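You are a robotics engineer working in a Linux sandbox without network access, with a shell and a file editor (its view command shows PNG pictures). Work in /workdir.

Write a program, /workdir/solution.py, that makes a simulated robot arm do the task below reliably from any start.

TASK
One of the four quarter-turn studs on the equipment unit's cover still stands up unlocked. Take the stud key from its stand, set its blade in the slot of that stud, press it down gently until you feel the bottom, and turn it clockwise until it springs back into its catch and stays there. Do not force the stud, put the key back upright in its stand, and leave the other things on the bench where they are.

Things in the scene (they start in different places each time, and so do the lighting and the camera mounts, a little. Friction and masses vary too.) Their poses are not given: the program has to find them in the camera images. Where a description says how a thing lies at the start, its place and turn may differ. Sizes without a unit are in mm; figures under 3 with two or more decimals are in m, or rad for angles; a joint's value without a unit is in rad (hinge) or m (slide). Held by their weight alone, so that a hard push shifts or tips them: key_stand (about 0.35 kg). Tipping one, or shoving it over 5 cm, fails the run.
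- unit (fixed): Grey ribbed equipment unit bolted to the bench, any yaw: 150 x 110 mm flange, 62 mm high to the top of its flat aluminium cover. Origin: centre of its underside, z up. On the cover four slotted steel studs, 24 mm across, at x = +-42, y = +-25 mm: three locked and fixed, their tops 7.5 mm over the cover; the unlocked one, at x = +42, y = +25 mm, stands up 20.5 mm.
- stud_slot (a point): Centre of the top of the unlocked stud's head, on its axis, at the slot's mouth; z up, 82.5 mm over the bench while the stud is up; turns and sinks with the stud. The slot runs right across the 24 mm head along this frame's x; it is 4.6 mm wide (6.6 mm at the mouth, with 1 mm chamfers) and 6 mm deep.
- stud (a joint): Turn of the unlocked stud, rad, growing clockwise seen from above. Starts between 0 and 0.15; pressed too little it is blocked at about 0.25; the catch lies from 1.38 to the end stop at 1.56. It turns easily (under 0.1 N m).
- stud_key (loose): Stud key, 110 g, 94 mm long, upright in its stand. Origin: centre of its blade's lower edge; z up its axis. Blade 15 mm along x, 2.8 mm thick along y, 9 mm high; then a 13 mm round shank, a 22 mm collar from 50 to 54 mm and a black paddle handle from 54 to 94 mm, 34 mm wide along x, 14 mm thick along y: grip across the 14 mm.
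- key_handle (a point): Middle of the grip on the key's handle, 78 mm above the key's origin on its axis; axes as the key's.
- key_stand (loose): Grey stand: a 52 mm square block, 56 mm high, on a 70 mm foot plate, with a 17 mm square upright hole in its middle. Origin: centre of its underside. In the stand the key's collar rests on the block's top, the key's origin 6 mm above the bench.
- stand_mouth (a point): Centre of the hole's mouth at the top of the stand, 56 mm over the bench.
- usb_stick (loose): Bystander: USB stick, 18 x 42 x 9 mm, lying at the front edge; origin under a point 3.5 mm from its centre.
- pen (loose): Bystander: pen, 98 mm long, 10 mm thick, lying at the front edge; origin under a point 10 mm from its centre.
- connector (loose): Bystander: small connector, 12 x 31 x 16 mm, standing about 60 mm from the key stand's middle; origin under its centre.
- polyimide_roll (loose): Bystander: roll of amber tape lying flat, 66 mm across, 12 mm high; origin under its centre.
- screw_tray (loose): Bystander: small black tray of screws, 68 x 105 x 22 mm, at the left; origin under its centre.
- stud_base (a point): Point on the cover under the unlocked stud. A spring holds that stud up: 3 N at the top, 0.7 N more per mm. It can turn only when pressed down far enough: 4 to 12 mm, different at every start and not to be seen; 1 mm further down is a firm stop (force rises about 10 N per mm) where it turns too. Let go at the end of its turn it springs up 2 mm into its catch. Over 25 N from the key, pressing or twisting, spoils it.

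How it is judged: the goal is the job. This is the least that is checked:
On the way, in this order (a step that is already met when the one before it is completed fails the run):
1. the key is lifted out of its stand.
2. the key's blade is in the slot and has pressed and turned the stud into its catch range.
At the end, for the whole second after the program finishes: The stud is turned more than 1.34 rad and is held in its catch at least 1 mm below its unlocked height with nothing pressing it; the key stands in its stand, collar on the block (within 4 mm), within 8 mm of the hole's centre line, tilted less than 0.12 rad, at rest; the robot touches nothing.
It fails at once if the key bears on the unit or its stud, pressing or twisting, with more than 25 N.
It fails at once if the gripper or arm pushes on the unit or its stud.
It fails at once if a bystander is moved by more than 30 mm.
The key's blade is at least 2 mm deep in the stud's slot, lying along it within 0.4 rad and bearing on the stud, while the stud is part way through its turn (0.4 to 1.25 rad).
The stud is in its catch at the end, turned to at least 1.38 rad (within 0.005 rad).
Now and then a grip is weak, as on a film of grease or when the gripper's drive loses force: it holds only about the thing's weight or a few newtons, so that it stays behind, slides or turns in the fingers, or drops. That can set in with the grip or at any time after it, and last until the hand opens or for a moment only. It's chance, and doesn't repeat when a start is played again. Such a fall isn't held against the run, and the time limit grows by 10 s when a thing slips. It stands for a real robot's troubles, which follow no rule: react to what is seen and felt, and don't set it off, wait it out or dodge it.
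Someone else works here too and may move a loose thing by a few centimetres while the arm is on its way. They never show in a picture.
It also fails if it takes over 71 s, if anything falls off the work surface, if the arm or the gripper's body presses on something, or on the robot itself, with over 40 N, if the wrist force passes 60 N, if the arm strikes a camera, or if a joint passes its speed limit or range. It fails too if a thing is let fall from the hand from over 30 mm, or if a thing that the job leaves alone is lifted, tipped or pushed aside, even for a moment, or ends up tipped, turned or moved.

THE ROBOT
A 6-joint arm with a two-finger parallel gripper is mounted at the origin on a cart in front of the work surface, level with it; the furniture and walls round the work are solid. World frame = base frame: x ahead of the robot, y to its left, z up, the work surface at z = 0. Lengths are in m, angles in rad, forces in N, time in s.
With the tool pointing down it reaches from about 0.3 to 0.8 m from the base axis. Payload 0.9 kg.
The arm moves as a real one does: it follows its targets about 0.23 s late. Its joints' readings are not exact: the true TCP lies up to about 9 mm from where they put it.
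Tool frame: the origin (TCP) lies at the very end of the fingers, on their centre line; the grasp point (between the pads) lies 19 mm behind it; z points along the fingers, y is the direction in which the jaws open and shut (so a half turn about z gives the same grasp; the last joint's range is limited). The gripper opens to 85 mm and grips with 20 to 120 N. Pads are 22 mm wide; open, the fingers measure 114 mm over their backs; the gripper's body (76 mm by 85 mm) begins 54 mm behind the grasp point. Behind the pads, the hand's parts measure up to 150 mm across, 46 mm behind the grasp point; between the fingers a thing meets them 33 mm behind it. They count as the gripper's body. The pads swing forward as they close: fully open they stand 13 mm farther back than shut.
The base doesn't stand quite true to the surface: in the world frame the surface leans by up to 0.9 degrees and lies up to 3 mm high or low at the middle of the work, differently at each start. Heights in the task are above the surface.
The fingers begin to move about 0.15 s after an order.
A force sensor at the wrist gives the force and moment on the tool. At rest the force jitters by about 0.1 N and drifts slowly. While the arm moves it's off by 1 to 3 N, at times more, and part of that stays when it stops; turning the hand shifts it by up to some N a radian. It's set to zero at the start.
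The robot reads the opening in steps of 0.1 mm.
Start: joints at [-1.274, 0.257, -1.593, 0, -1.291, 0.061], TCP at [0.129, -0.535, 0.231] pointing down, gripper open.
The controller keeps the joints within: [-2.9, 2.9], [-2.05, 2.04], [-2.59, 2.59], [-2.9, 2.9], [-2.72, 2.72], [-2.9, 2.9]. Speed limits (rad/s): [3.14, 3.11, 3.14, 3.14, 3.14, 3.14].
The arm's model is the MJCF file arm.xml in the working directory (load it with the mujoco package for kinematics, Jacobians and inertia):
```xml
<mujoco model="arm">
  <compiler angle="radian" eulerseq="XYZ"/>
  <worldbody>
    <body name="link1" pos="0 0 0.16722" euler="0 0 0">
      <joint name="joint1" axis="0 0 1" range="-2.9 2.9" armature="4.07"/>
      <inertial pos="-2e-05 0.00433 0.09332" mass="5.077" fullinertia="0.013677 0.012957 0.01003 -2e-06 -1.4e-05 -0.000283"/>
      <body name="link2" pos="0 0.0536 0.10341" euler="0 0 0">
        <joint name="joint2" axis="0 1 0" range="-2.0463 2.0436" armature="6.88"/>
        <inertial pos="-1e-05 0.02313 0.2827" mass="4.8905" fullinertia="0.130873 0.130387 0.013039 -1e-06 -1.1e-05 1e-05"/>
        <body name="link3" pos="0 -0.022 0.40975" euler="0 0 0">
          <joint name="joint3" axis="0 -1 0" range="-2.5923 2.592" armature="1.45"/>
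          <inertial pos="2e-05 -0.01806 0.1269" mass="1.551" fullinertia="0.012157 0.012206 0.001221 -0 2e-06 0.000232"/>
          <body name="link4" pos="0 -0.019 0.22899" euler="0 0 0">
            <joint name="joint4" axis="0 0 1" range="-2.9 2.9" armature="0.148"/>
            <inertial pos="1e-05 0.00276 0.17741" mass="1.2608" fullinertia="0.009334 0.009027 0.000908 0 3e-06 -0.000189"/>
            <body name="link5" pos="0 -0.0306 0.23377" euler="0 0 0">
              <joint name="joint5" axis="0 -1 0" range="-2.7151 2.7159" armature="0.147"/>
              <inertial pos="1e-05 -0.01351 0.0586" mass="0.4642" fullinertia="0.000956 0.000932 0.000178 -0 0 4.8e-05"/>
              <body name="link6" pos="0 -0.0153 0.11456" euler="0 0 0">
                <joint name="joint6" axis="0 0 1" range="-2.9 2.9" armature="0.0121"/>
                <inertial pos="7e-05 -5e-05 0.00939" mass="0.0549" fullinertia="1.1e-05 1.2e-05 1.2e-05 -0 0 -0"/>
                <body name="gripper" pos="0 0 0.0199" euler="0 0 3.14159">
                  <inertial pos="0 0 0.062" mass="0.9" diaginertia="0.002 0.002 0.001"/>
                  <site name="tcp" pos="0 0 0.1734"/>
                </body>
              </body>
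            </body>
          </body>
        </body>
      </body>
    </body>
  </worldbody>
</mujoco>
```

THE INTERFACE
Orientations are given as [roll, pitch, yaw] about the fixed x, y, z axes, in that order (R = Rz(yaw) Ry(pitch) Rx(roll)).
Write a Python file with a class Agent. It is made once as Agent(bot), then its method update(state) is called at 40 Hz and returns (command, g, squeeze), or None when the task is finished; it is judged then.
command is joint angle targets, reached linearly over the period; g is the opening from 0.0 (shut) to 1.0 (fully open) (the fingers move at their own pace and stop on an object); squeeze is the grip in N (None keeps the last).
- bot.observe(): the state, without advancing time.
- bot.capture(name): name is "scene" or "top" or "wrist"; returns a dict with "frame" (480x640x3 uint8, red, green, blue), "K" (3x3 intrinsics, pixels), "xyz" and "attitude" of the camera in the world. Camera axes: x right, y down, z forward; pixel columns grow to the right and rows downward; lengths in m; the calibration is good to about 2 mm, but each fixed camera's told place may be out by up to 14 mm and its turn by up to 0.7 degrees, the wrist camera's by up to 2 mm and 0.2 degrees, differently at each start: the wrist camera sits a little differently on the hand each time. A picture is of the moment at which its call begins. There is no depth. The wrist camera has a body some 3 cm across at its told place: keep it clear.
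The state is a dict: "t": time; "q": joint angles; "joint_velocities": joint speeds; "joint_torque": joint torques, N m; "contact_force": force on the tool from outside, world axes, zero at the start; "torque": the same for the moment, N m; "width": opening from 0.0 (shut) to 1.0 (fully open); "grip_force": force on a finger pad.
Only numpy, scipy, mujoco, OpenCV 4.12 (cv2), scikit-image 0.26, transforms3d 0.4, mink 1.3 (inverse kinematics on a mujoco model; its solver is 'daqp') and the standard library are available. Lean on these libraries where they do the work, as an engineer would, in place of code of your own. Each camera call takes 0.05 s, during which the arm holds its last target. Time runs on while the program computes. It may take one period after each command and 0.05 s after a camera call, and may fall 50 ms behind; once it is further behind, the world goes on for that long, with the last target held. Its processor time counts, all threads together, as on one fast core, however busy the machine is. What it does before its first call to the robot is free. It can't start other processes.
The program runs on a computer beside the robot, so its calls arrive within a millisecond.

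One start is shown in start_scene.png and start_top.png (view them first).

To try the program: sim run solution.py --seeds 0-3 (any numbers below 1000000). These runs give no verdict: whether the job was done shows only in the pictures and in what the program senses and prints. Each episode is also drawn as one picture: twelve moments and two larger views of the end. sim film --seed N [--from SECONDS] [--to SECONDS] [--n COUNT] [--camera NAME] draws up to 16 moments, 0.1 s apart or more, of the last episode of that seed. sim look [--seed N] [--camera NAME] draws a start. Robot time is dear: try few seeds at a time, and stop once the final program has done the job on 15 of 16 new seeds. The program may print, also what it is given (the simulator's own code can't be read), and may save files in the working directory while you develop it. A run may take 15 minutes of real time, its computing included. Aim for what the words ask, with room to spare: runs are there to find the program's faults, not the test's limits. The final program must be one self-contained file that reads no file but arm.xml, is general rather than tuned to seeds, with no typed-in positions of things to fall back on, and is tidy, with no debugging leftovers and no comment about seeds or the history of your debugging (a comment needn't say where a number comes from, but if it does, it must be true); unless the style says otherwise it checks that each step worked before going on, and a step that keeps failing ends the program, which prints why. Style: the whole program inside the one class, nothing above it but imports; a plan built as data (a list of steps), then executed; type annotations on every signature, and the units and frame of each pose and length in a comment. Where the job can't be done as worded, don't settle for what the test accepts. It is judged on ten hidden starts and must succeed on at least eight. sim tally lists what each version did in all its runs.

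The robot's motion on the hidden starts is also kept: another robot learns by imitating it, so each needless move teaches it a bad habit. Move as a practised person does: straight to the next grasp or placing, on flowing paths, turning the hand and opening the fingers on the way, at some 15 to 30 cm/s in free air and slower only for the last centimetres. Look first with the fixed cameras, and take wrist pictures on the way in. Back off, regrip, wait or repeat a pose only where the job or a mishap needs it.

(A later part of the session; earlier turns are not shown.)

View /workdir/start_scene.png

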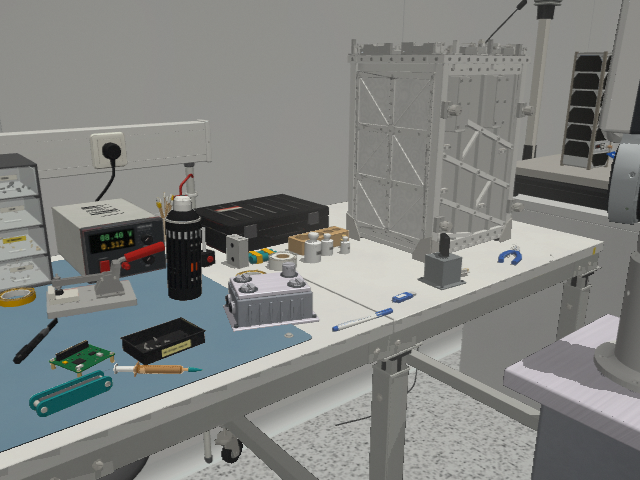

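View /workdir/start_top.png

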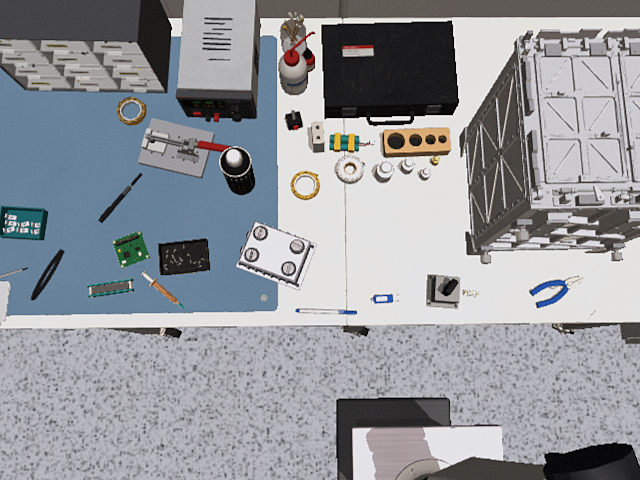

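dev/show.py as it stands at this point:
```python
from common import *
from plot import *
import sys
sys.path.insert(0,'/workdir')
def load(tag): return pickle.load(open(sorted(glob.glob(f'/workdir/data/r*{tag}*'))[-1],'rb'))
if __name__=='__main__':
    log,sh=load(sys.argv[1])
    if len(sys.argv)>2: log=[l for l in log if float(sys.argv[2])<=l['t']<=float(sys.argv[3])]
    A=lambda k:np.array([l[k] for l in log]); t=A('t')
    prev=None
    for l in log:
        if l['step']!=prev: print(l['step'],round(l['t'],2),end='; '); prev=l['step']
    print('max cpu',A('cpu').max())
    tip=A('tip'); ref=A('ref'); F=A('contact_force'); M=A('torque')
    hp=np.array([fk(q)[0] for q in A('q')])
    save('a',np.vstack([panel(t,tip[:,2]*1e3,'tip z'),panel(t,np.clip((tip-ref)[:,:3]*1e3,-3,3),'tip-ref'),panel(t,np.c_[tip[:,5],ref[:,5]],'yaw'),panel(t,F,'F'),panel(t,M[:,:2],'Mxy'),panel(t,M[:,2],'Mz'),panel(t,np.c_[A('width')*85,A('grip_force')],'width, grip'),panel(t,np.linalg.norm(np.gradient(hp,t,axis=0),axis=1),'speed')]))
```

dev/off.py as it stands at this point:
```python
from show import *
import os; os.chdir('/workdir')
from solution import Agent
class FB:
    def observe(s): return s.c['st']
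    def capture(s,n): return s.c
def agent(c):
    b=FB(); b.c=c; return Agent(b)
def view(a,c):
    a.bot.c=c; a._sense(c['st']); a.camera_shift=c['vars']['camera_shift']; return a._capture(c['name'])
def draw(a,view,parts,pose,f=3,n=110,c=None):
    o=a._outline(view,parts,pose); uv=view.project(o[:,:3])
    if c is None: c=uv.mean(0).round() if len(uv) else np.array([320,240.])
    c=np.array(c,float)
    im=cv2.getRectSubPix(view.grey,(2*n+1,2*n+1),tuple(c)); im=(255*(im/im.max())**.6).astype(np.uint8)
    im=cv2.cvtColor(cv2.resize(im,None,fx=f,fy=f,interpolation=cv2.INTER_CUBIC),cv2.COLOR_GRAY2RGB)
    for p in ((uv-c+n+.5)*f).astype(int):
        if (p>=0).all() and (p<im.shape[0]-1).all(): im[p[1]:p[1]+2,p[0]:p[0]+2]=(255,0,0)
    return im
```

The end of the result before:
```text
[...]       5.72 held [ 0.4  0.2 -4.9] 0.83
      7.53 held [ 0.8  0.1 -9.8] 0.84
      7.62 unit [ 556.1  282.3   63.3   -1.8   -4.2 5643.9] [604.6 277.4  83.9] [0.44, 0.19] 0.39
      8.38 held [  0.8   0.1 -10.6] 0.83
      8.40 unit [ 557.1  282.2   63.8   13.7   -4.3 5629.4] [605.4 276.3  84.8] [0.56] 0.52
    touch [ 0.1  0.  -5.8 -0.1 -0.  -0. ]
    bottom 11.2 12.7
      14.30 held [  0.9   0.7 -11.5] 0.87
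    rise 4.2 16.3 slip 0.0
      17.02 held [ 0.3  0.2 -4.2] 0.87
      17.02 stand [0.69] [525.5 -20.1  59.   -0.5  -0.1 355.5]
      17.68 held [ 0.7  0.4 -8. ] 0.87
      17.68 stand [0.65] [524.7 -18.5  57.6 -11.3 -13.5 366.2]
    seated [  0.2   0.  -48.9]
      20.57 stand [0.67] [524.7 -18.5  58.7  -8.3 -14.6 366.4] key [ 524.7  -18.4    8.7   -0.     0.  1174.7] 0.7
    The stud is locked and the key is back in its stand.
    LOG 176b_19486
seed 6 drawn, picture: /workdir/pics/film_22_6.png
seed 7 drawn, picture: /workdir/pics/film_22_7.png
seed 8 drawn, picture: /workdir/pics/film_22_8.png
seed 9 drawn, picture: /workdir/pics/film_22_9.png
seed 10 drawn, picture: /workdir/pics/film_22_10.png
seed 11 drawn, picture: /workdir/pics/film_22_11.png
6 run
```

```bash
cd /workdir/dev; python - <<'E'
from show import *
for tag in ('71ce','9c2b','7d16','8f19','d746','176b'):
    log,sh=load(tag); t=np.array([l['t'] for l in log]); F=np.array([l['contact_force'] for l in log])
    print(tag,[(round(t[i],2),round(t[i+1]-t[i],3),round(log[i]['cpu'],3)) for i in range(len(t)-1) if t[i+1]-t[i]>.026 and abs(t[i+1]-t[i]-.075)>.002])
    i=F[:,2].argmax(); print('  peak',t[i],log[i]['step'],F[i])
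log,sh=load('176b'); W=[c for c in sh if c['name']=='wrist']
save('c',np.hstack([W[1]['frame'],W[3]['frame'],W[-1]['frame']]))
E
python show.py 176b 7.5 21
```

View /workdir/pics/a.png

View /workdir/pics/c.png

View /workdir/pics/film_22_11.png

```text
71ce [(np.float64(0.0), np.float64(0.175), 0.577)]
  peak 17.85 sink key [-8.5495 -0.1243 19.795 ]
9c2b [(np.float64(0.0), np.float64(0.175), 0.771)]
  peak 18.1 sink key [-5.5063  1.5046 19.8936]
7d16 [(np.float64(0.0), np.float64(0.175), 0.585), (np.float64(0.6), np.float64(0.092), 0.67)]
  peak 16.7917 sink key [ 0.0614 -0.8899 11.0637]
8f19 [(np.float64(0.0), np.float64(0.258), 0.591), (np.float64(0.71), np.float64(0.092), 0.113)]
  peak 18.475 sink key [-3.8666  3.9841 16.1916]
d746 [(np.float64(0.0), np.float64(0.175), 0.076)]
  peak 18.55 sink key [-1.875  -2.3839 20.1652]
176b [(np.float64(0.0), np.float64(0.3), 0.44)]
  peak 13.5 turn [-4.8224  0.0157 16.4137]
seat blade 7.55; press 9.65; turn 11.65; let stud catch 14.22; carry back 15.43; sink key 18.5; withdraw 19.73; max cpu 0.058898364999999675
```

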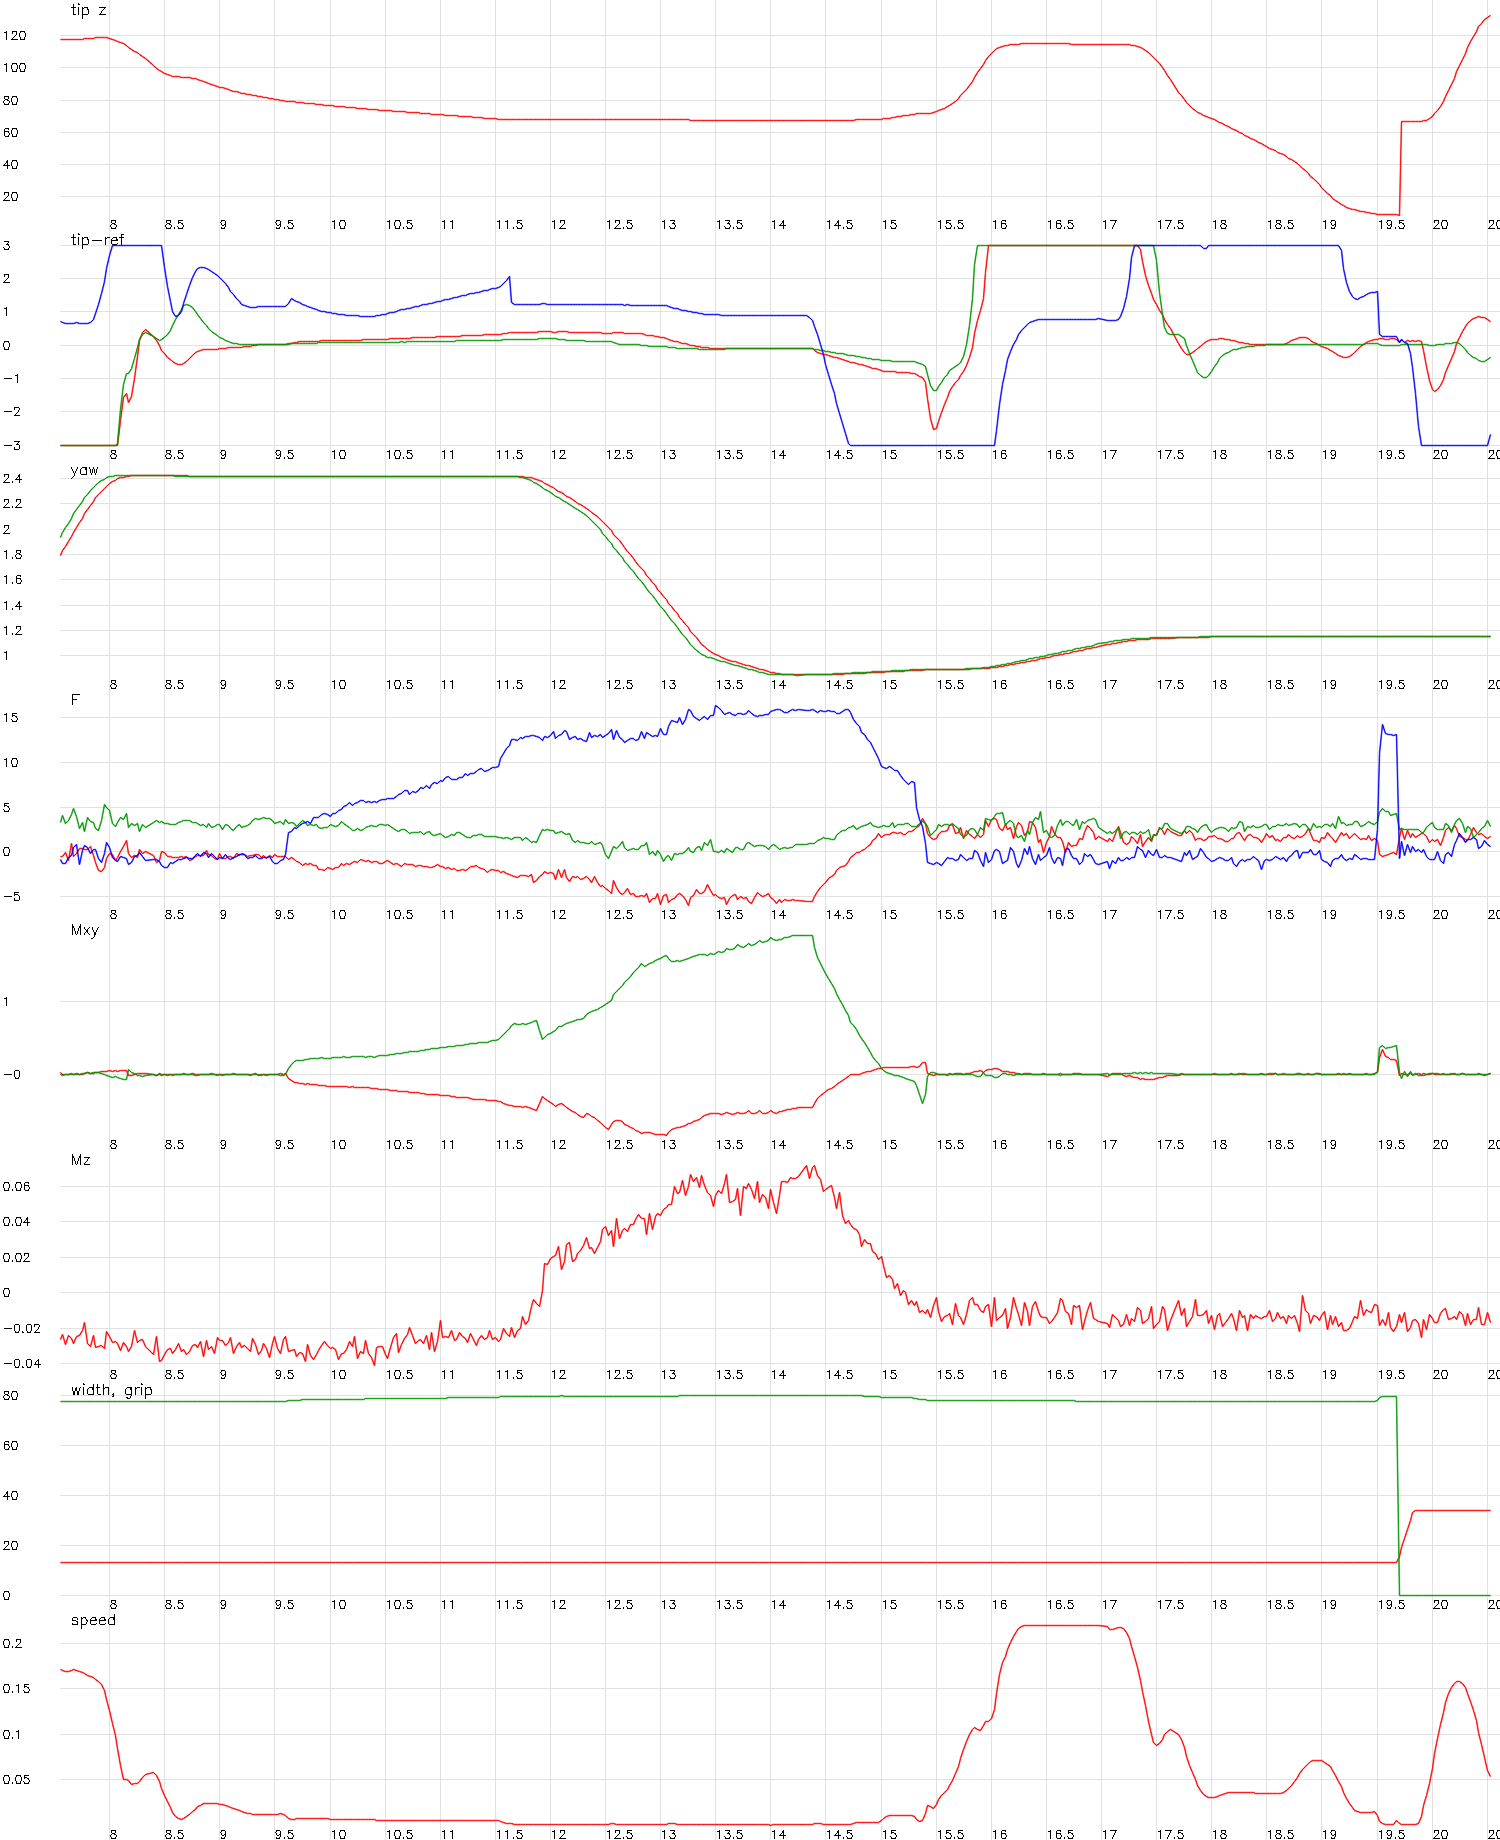

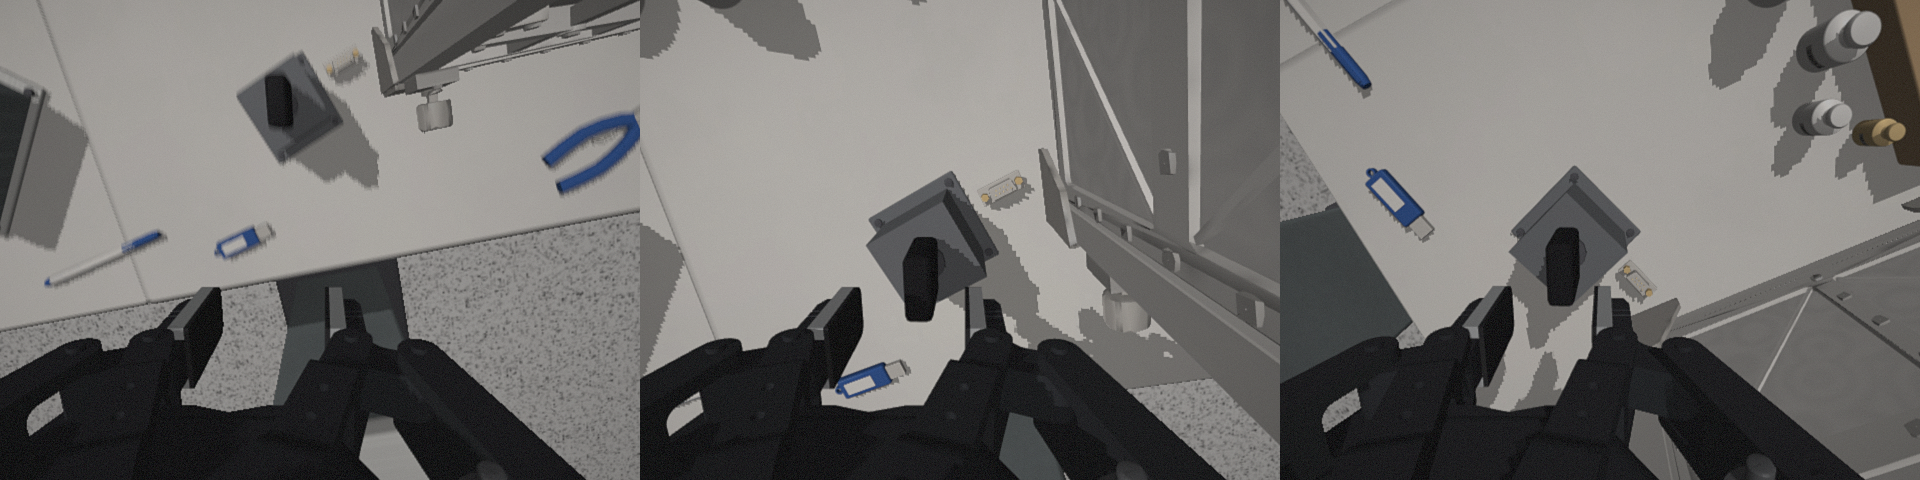

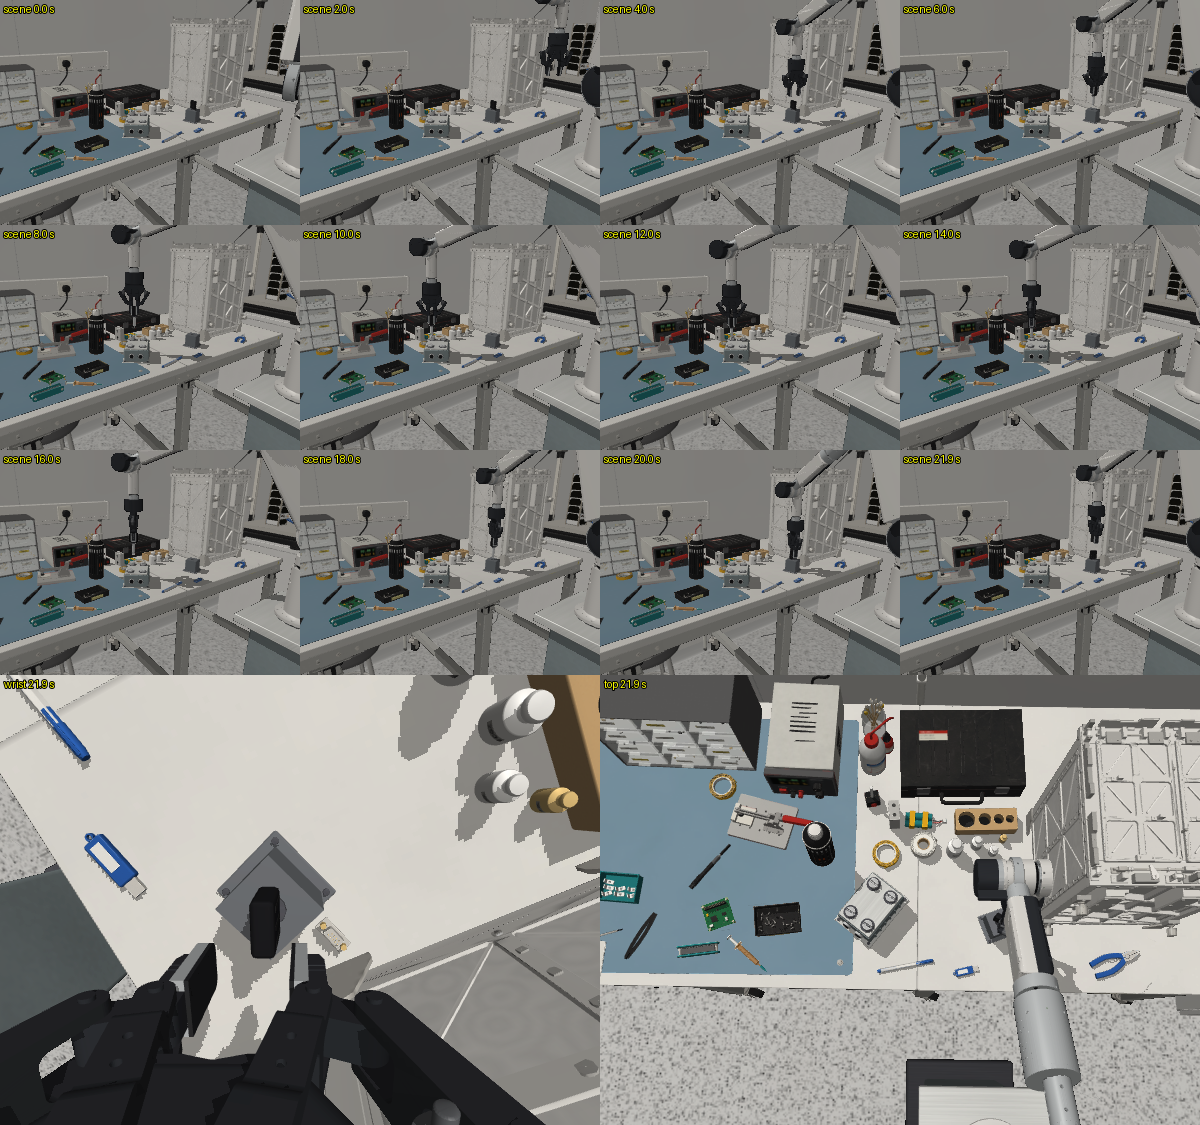

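```bash
cd /workdir/dev; cat > side.py <<'E'
from show import *
np.set_printoptions(precision=1)
for tag in sys.argv[1:]:
    log,sh=load(tag); st=[l['step'] for l in log]
    if 'turn' not in st: print(tag,'no turn'); continue
    ip=len(st)-1-st[::-1].index('press'); i0=ip
    while st[i0]=='press': i0-=1
    it=[i for i,s in enumerate(st) if s=='turn' and i>ip]
    W=np.array([np.r_[l['contact_force'],l['torque']] for l in log]); W=W-W[i0-14:i0-6].mean(0)
    b=np.arctan2(log[ip]['tip'][1],log[ip]['tip'][0]); R=np.array([[np.cos(b),np.sin(b)],[-np.sin(b),np.cos(b)]])
    out=[R@np.array([-W[i,4],W[i,3]])/.25 for i in (ip,it[len(it)//3],it[len(it)//2],it[-1])]
    e=(log[it[-1]]['tip']-log[i0-8]['tip'])[:2]*1e3
    print(tag,'yaw-b %.1f'%(log[ip]['tip'][5]-b),*out,'dev',R@e,'Fz %.1f Mz %.3f side %.1f'%(W[it,2].max(),W[it,5].max(),np.hypot(W[i0:it[-1]+40,3],W[i0:it[-1]+40,4]).max()/.25))
E
python side.py 5437 9913 97e9 bef5 57e6 3c42 71ce 9c2b 7d16 8f19 d746 176b
python - <<'E'
from off import *
log,sh=load('176b'); W=[c for c in sh if c['name']=='wrist']
c=W[3]; print('foot corner',back(c,(433,246),0.003),back(c,(400,150),0.04), 'wall base',back(c,(425,150),0.003),back(c,(403,0),.003))
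c=W[-1]; print('wall base',back(c,(400,325),0.003),back(c,(630,235),.003))
a=agent(sh[0]); ims=[]
for tag in ('176b','7d16','3c42'):
  log,sh=load(tag)
  for i,c in enumerate(sh):
    if c['step']=='seat blade': v=view(a,c); ims.append(draw(a,v,a.unit_parts,sh[i+1]['vars']['unit'],3,105,(265,190)))
save('c',np.vstack([np.hstack(ims[0::2]),np.hstack(ims[1::2])]))
E
```

View /workdir/pics/c.png

```text
5437 yaw-b -0.1 [-2.1  0.6] [ 0.7 -0.1] [ 0.7 -0.8] [ 1.7 -1.4] dev [ 1.5 -0. ] Fz 13.2 Mz 0.047 side 5.8
9913 yaw-b -0.9 [-2.  -1.1] [-3.   0.2] [-1.9  1. ] [-0.6  0.5] dev [ 1.1 -0. ] Fz 14.6 Mz 0.045 side 3.1
97e9 yaw-b 0.9 [-2.7  2.7] [-2.6  4.6] [-2.  7.] [-1.4  8.4] dev [ 0.6 -0.1] Fz 13.5 Mz 0.050 side 8.5
bef5 yaw-b -0.1 [-1.7 -1. ] [-1.3  0.1] [0.4 1.4] [3.2 1.3] dev [2.  0.7] Fz 9.5 Mz 0.060 side 4.1
57e6 yaw-b -0.0 [-2.9  0.4] [-1.5  0.6] [-1.2  2.3] [0.6 2.7] dev [2.1 0.6] Fz 13.7 Mz 0.043 side 3.7
3c42 yaw-b -0.2 [-1.6  0. ] [-0.2  1.1] [1.2 2.9] [4.2 3.4] dev [1.8 0.6] Fz 11.9 Mz 0.030 side 5.4
71ce yaw-b 1.6 [-2.  -0.4] [-3.6  0.4] [-4.1  2.5] [-3.3  2.8] dev [-0.1  0.7] Fz 12.5 Mz 0.165 side 5.7
9c2b yaw-b 0.9 [-2.7  1.2] [-3.6  1.4] [-2.7  2.7] [-2.4  2.1] dev [0.4 0.3] Fz 15.8 Mz 0.051 side 4.3
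7d16 yaw-b -0.9 [-2.1  0. ] [-1.  -0.3] [-1.4  0. ] [-0.6 -1.1] dev [0.6 0. ] Fz 10.9 Mz 0.166 side 3.5
8f19 yaw-b 1.1 [-2.4  0.3] [-1.3  1.2] [-0.9 -0.6] [-1.4 -1.5] dev [ 0.8 -0.2] Fz 12.2 Mz 0.128 side 3.1
d746 yaw-b -0.1 [-2.9  1.2] [-1.8  1. ] [-1.5  0.3] [-1.4 -0.5] dev [ 0.9 -0.1] Fz 15.0 Mz 0.049 side 3.7
176b yaw-b 2.0 [-3.  -0.5] [-4.8 -1. ] [-7.  -0.4] [-7.8  1.5] dev [-0.2 -0. ] Fz 17.0 Mz 0.098 side 7.9
foot corner [ 0.5005 -0.1195  0.003 ] [ 0.5749 -0.095   0.04  ] wall base [ 0.5701 -0.1192  0.003 ] [ 0.663  -0.1131  0.003 ]
wall base [ 0.571  -0.1272  0.003 ] [ 0.7588 -0.1276  0.003 ]
```

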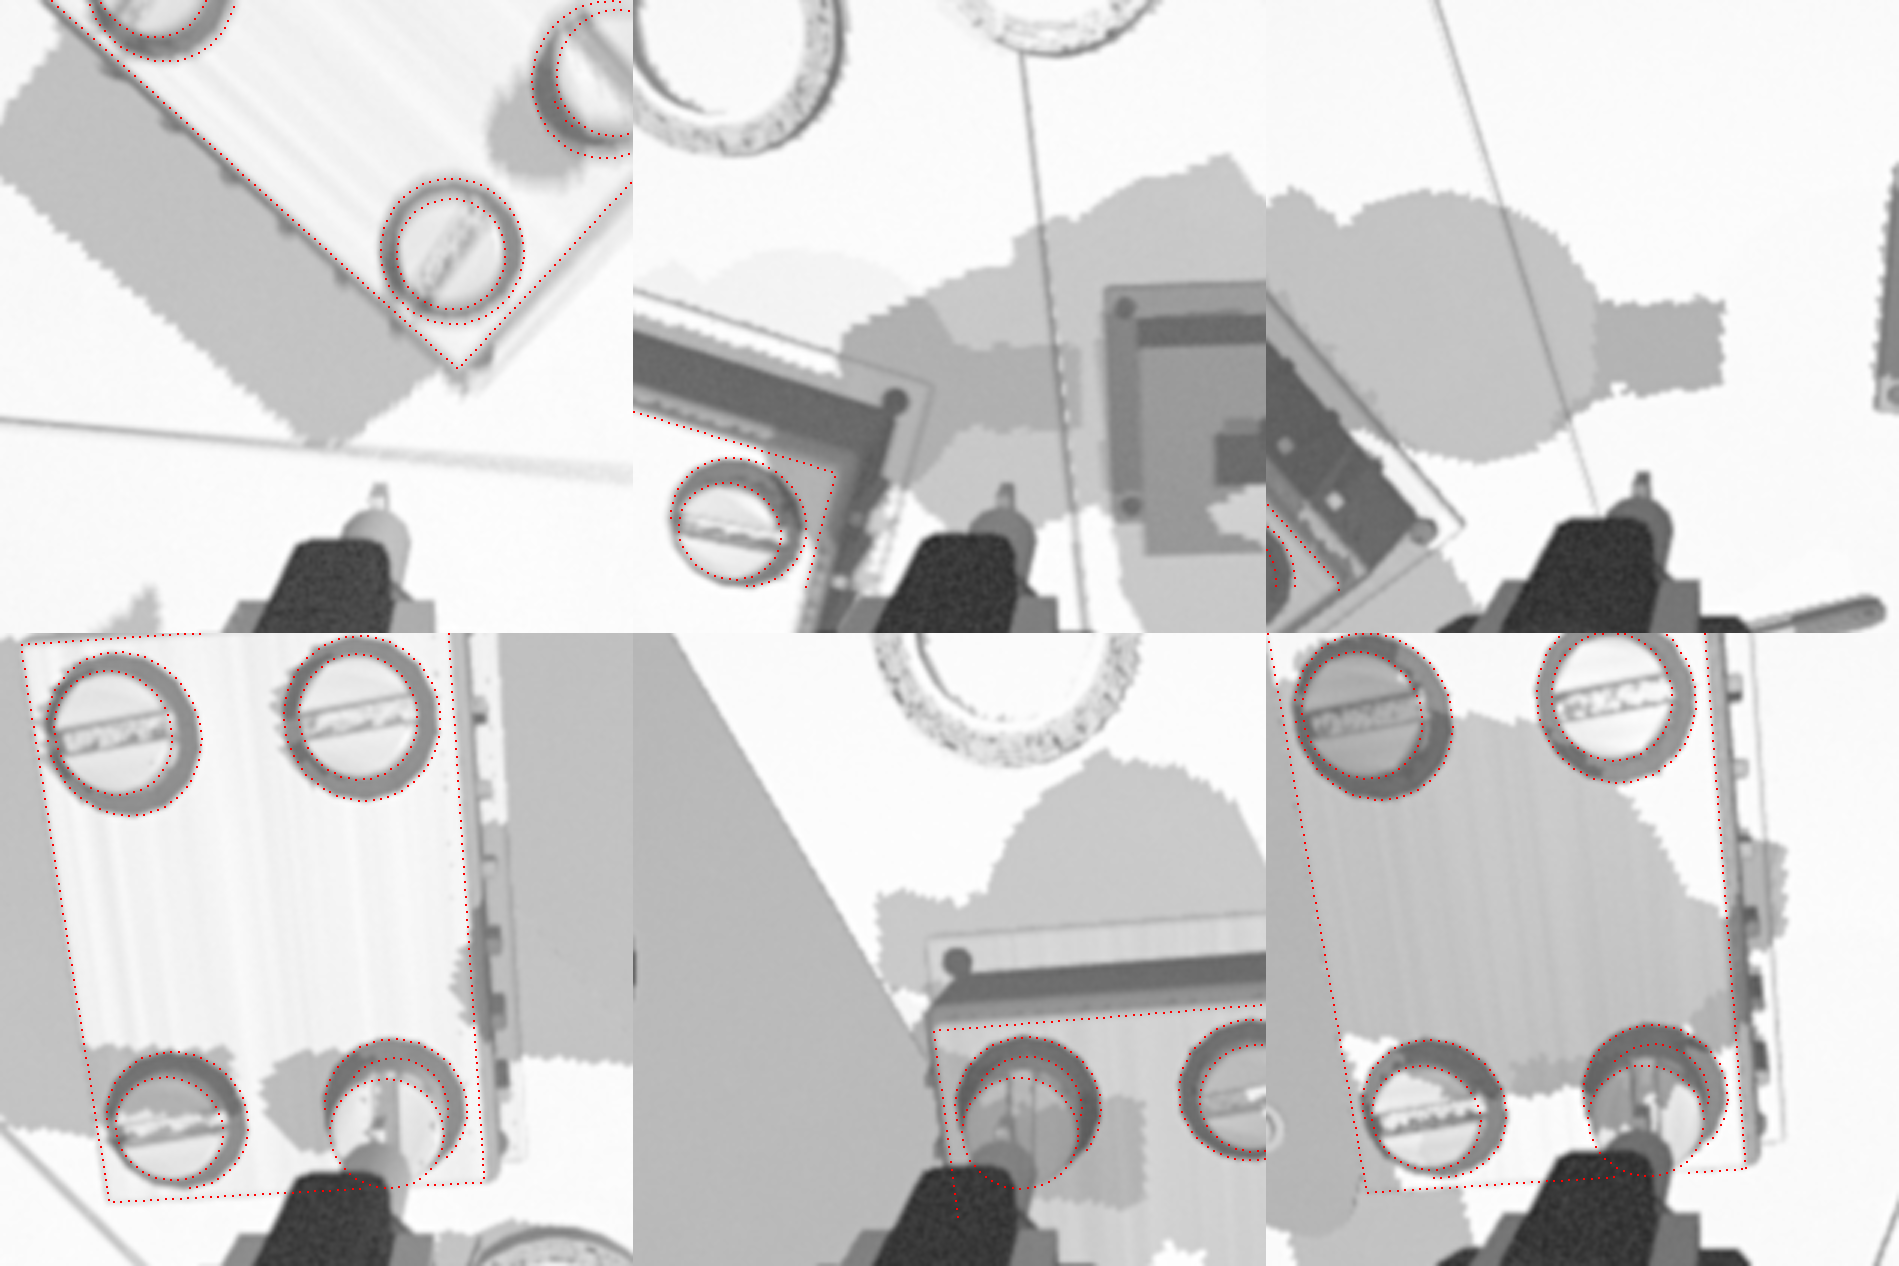

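```bash
cd /workdir/dev; cat > turn.py <<'E'
from show import *
rows=[]
for tag in sys.argv[1:]:
    log,sh=load(tag); log=[l for l in log if l['step'] in('press','turn','let stud catch')]
    A=lambda k:np.array([l[k] for l in log]); t=A('t'); M=A('torque')-A('torque')[0]
    rows.append(np.hstack([panel(t,np.c_[M[:,2],(A('tip')[0,5]-A('tip')[:,5]+.075)/10],tag+' Mz, angle/10',640),panel(t,np.c_[A('contact_force')[:,2],M[:,:2]*4],'Fz, side',640),panel(t,np.clip((A('tip')-A('ref'))[:,:3]*1e3,-4,4),'err',640)]))
save('a',np.vstack(rows))
E
python turn.py 71ce 7d16 8f19 9c2b d746 97e9
```

View /workdir/pics/a.png

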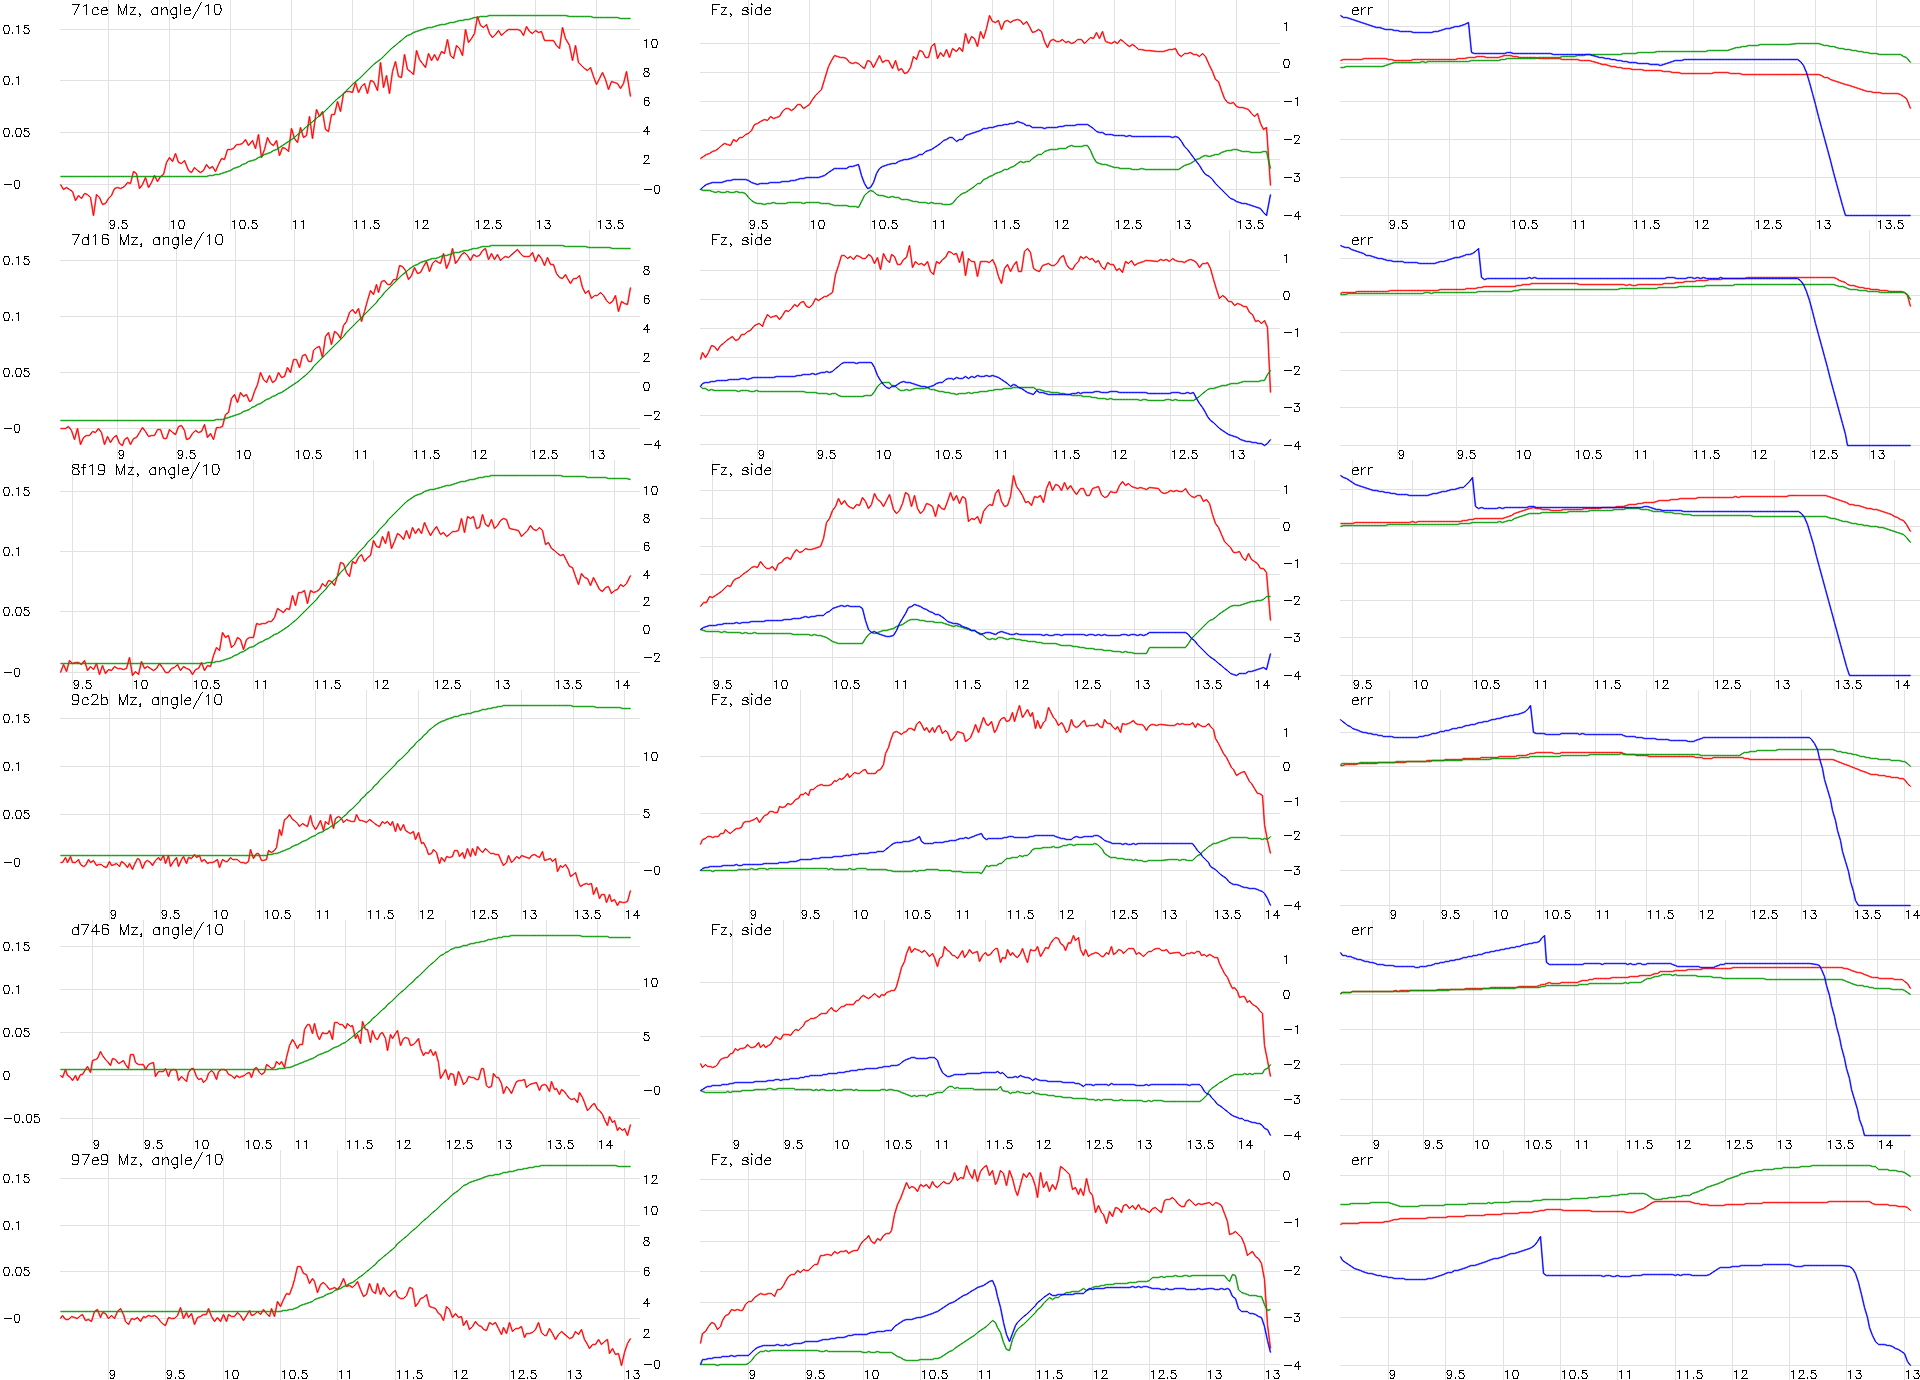

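```bash
cd /workdir/dev; cat > t8.py <<'E'
from off import *
np.set_printoptions(precision=2)
def drain(g):
    try:
        while True: next(g)
    except StopIteration as e: return e.value
for f in sorted(glob.glob('data/r*')):
    log,sh=pickle.load(open(f,'rb')); a=agent(sh[0])
    at=a.STUD*[1,1,0]; slot=lambda z,l,w:(a._prism(l,w,[z]),0)
    up=a.unit_parts[:2]; down=[(a._round(.024,[.0075])+at,-1),(a._round(.024,[.0015,.0075])+at,None)]
    ups=[(a._prism(.022,.0056,[.0205])+at,0)]; downs=[(a._prism(.0056,.022,[.0075])+at,0)]
    def ev(v,u):
        o=[]
        for U,D in ((up,down),(up[1:],down),(ups,downs)):
            d=[a._support(v,U,w,2)-a._support(v,D,w,2) for w in (u,np.r_[u[:3],-u[3:5],u[5]+np.pi])]; o.append(d[0]-d[1])
        return np.array(o)
    u=sh[-1]['vars']['unit']; sv=view(a,sh[1]); 
    best=max((a._fit(sv,a.unit_parts[5:]+[],u*[1,1,0,0,0,1]+np.r_[sv.rot[:,:2]@[i,j]+[0,0,.062],0,0,0],[.006,.006,.006,.01,.01,.02],(4,3,2)) for i in np.arange(-.03,.031,.01) for j in np.arange(-.03,.031,.01)),key=lambda x:x[1])
    out=[ev(sv,best[0])]; zs=[]
    for i,c in enumerate(sh[:-1]):
        if c['step']=='seat blade' and c['name']=='wrist':
            v=view(a,c); v.hidden[236:,235:300]=1; out.append(ev(v,sh[i+1]['vars']['unit']))
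    for i,c in enumerate(sh):
        if c['step'] in('reach key','grip key','withdraw','pick key') and c['name']=='wrist':
            v=view(a,c); st=sh[min(i+2,len(sh)-1)]['vars']['stand']*[1,1,1,0,0,1]
            zs.append([round(a._fit(v,a.handle_room+P,st,[.005,.005,.004,.01,.01,.1])[0][2]*1e3,1) for P in (a.stand_parts,a.stand_parts[:2])])
    print(f[6:10],*out,np.array(zs[:6]).T.tolist())
E
python t8.py
```

```text
176b [0.48 0.5  0.  ] [0.47 0.39 0.35] [0.37 0.28 0.23] [[64.0, 58.0, 58.7, 59.3, 58.7], [63.7, 57.9, 58.5, 58.9, 58.8]]
3c42 [0.46 0.32 0.  ] [0.23 0.26 0.88] [0.43 0.28 0.21] [[58.4, 57.5, 57.4, 57.7], [57.6, 57.3, 57.4, 57.5]]
5437 [0.41 0.36 0.  ] [0.21 0.25 0.58] [0.1  0.13 0.18] [0.08 0.12 0.18] [[63.4, 63.1, 62.6], [63.2, 62.9, 62.8]]
57e6 [0.45 0.51 0.  ] [0.21 0.31 0.39] [0.12 0.05 0.22] [[64.6, 64.0, 63.8, 62.9, 63.6], [64.3, 63.8, 63.8, 63.7, 63.6]]
71ce [0.61 0.54 0.  ] [0.25 0.26 0.42] [0.41 0.4  0.23] [[65.9, 69.9, 64.5, 63.1], [62.4, 69.8, 64.9, 63.1]]
7d16 [0.58 0.5  0.  ] [0.18 0.2  0.17] [0.33 0.31 0.  ] [[61.7, 63.4, 60.6, 60.9], [61.0, 63.3, 61.1, 61.2]]
8f19 [0.19 0.15 0.  ] [0.36 0.4  0.51] [0.11 0.14 0.  ] [[62.5, 61.0, 61.3, 61.2, 61.6], [63.9, 60.8, 61.1, 61.1, 61.4]]
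97e9 [0.28 0.39 0.  ] [0.54 0.4  0.57] [0.28 0.3  0.  ] [[58.6, 58.8, 59.0, 59.5], [58.7, 58.7, 59.0, 59.4]]
9913 [0.53 0.52 0.  ] [0.32 0.34 0.44] [0.23 0.13 0.19] [0.17 0.12 0.22] [[63.7, 61.8, 61.7], [63.9, 61.9, 61.8]]
9c2b [0.4  0.25 0.  ] [0.22 0.26 0.41] [0.2  0.31 0.2 ] [[61.0, 59.2, 58.8, 59.2], [61.6, 59.0, 58.8, 59.0]]
bef5 [0.55 0.56 0.  ] [0.18 0.02 0.13] [0.24 0.45 0.  ] [[57.6, 56.1, 55.1, 56.4, 56.6, 56.5], [56.1, 56.3, 56.1, 56.3, 56.7, 56.6]]
d746 [0.35 0.42 0.  ] [0.08 0.14 0.23] [0.38 0.36 0.11] [[62.0, 61.7, 61.4, 61.4], [61.7, 61.6, 61.3, 61.4]]
```

```bash
cd /workdir/dev; cat > t9.py <<'E'
from off import *
np.set_printoptions(precision=1)
ims=[]
for tag,k in (('71ce',1),('7d16',1),('176b',0),('8f19',0)):
    log,sh=load(tag); a=agent(sh[0]); c=[c for c in sh if c['step']=='reach key'][k]; v=view(a,c); st=sh[-1]['vars']['stand']*[1,1,1,0,0,1]
    R=[a._fit(v,a.handle_room+a.stand_parts,st+np.r_[d*(v.pos-st[:3])/(v.pos-st[:3])[2],0,0,0],[.005,.005,.004,.01,.01,.1]) for d in (-.006,-.003,0,.003,.006,.009)]
    print(tag,st[2]*1e3,[(round(p[2]*1e3,1),round(q,2)) for p,q in R])
    ims.append(np.vstack([draw(a,v,a.handle_room+a.stand_parts,R[i][0],3,80) for i in (2,5)]))
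save('a',np.hstack(ims))
E
python t9.py
```

View /workdir/pics/a.png

```text
71ce 63.282420259758844 [(np.float64(62.5), 0.68), (np.float64(62.7), 0.68), (np.float64(62.8), 0.68), (np.float64(63.1), 0.68), (np.float64(63.2), 0.68), (np.float64(70.6), 0.62)]
7d16 60.409250615808865 [(np.float64(62.2), 0.65), (np.float64(62.7), 0.65), (np.float64(63.1), 0.65), (np.float64(63.4), 0.65), (np.float64(63.6), 0.65), (np.float64(63.8), 0.64)]
176b 57.62011516517251 [(np.float64(60.9), 0.4), (np.float64(62.9), 0.43), (np.float64(63.9), 0.44), (np.float64(64.4), 0.45), (np.float64(64.6), 0.44), (np.float64(65.4), 0.42)]
8f19 61.13570229004312 [(np.float64(61.0), 0.59), (np.float64(61.8), 0.6), (np.float64(63.0), 0.61), (np.float64(64.6), 0.61), (np.float64(65.4), 0.6), (np.float64(66.5), 0.58)]
```

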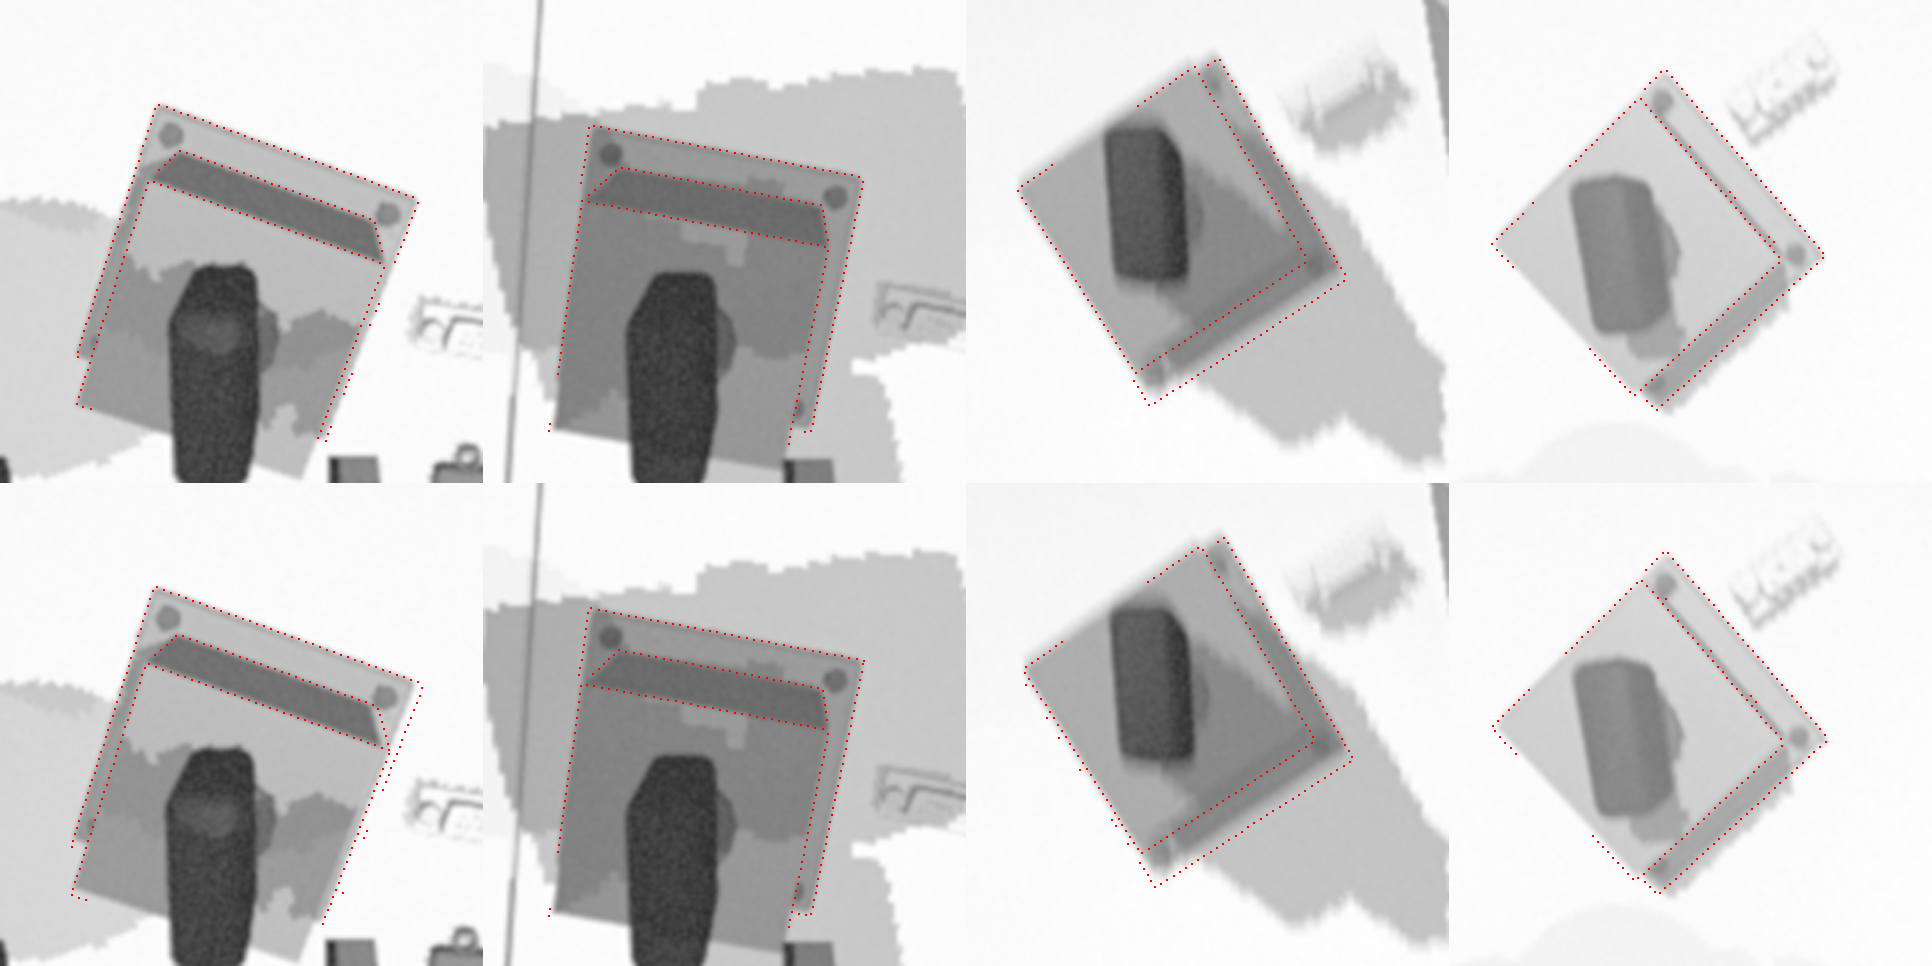

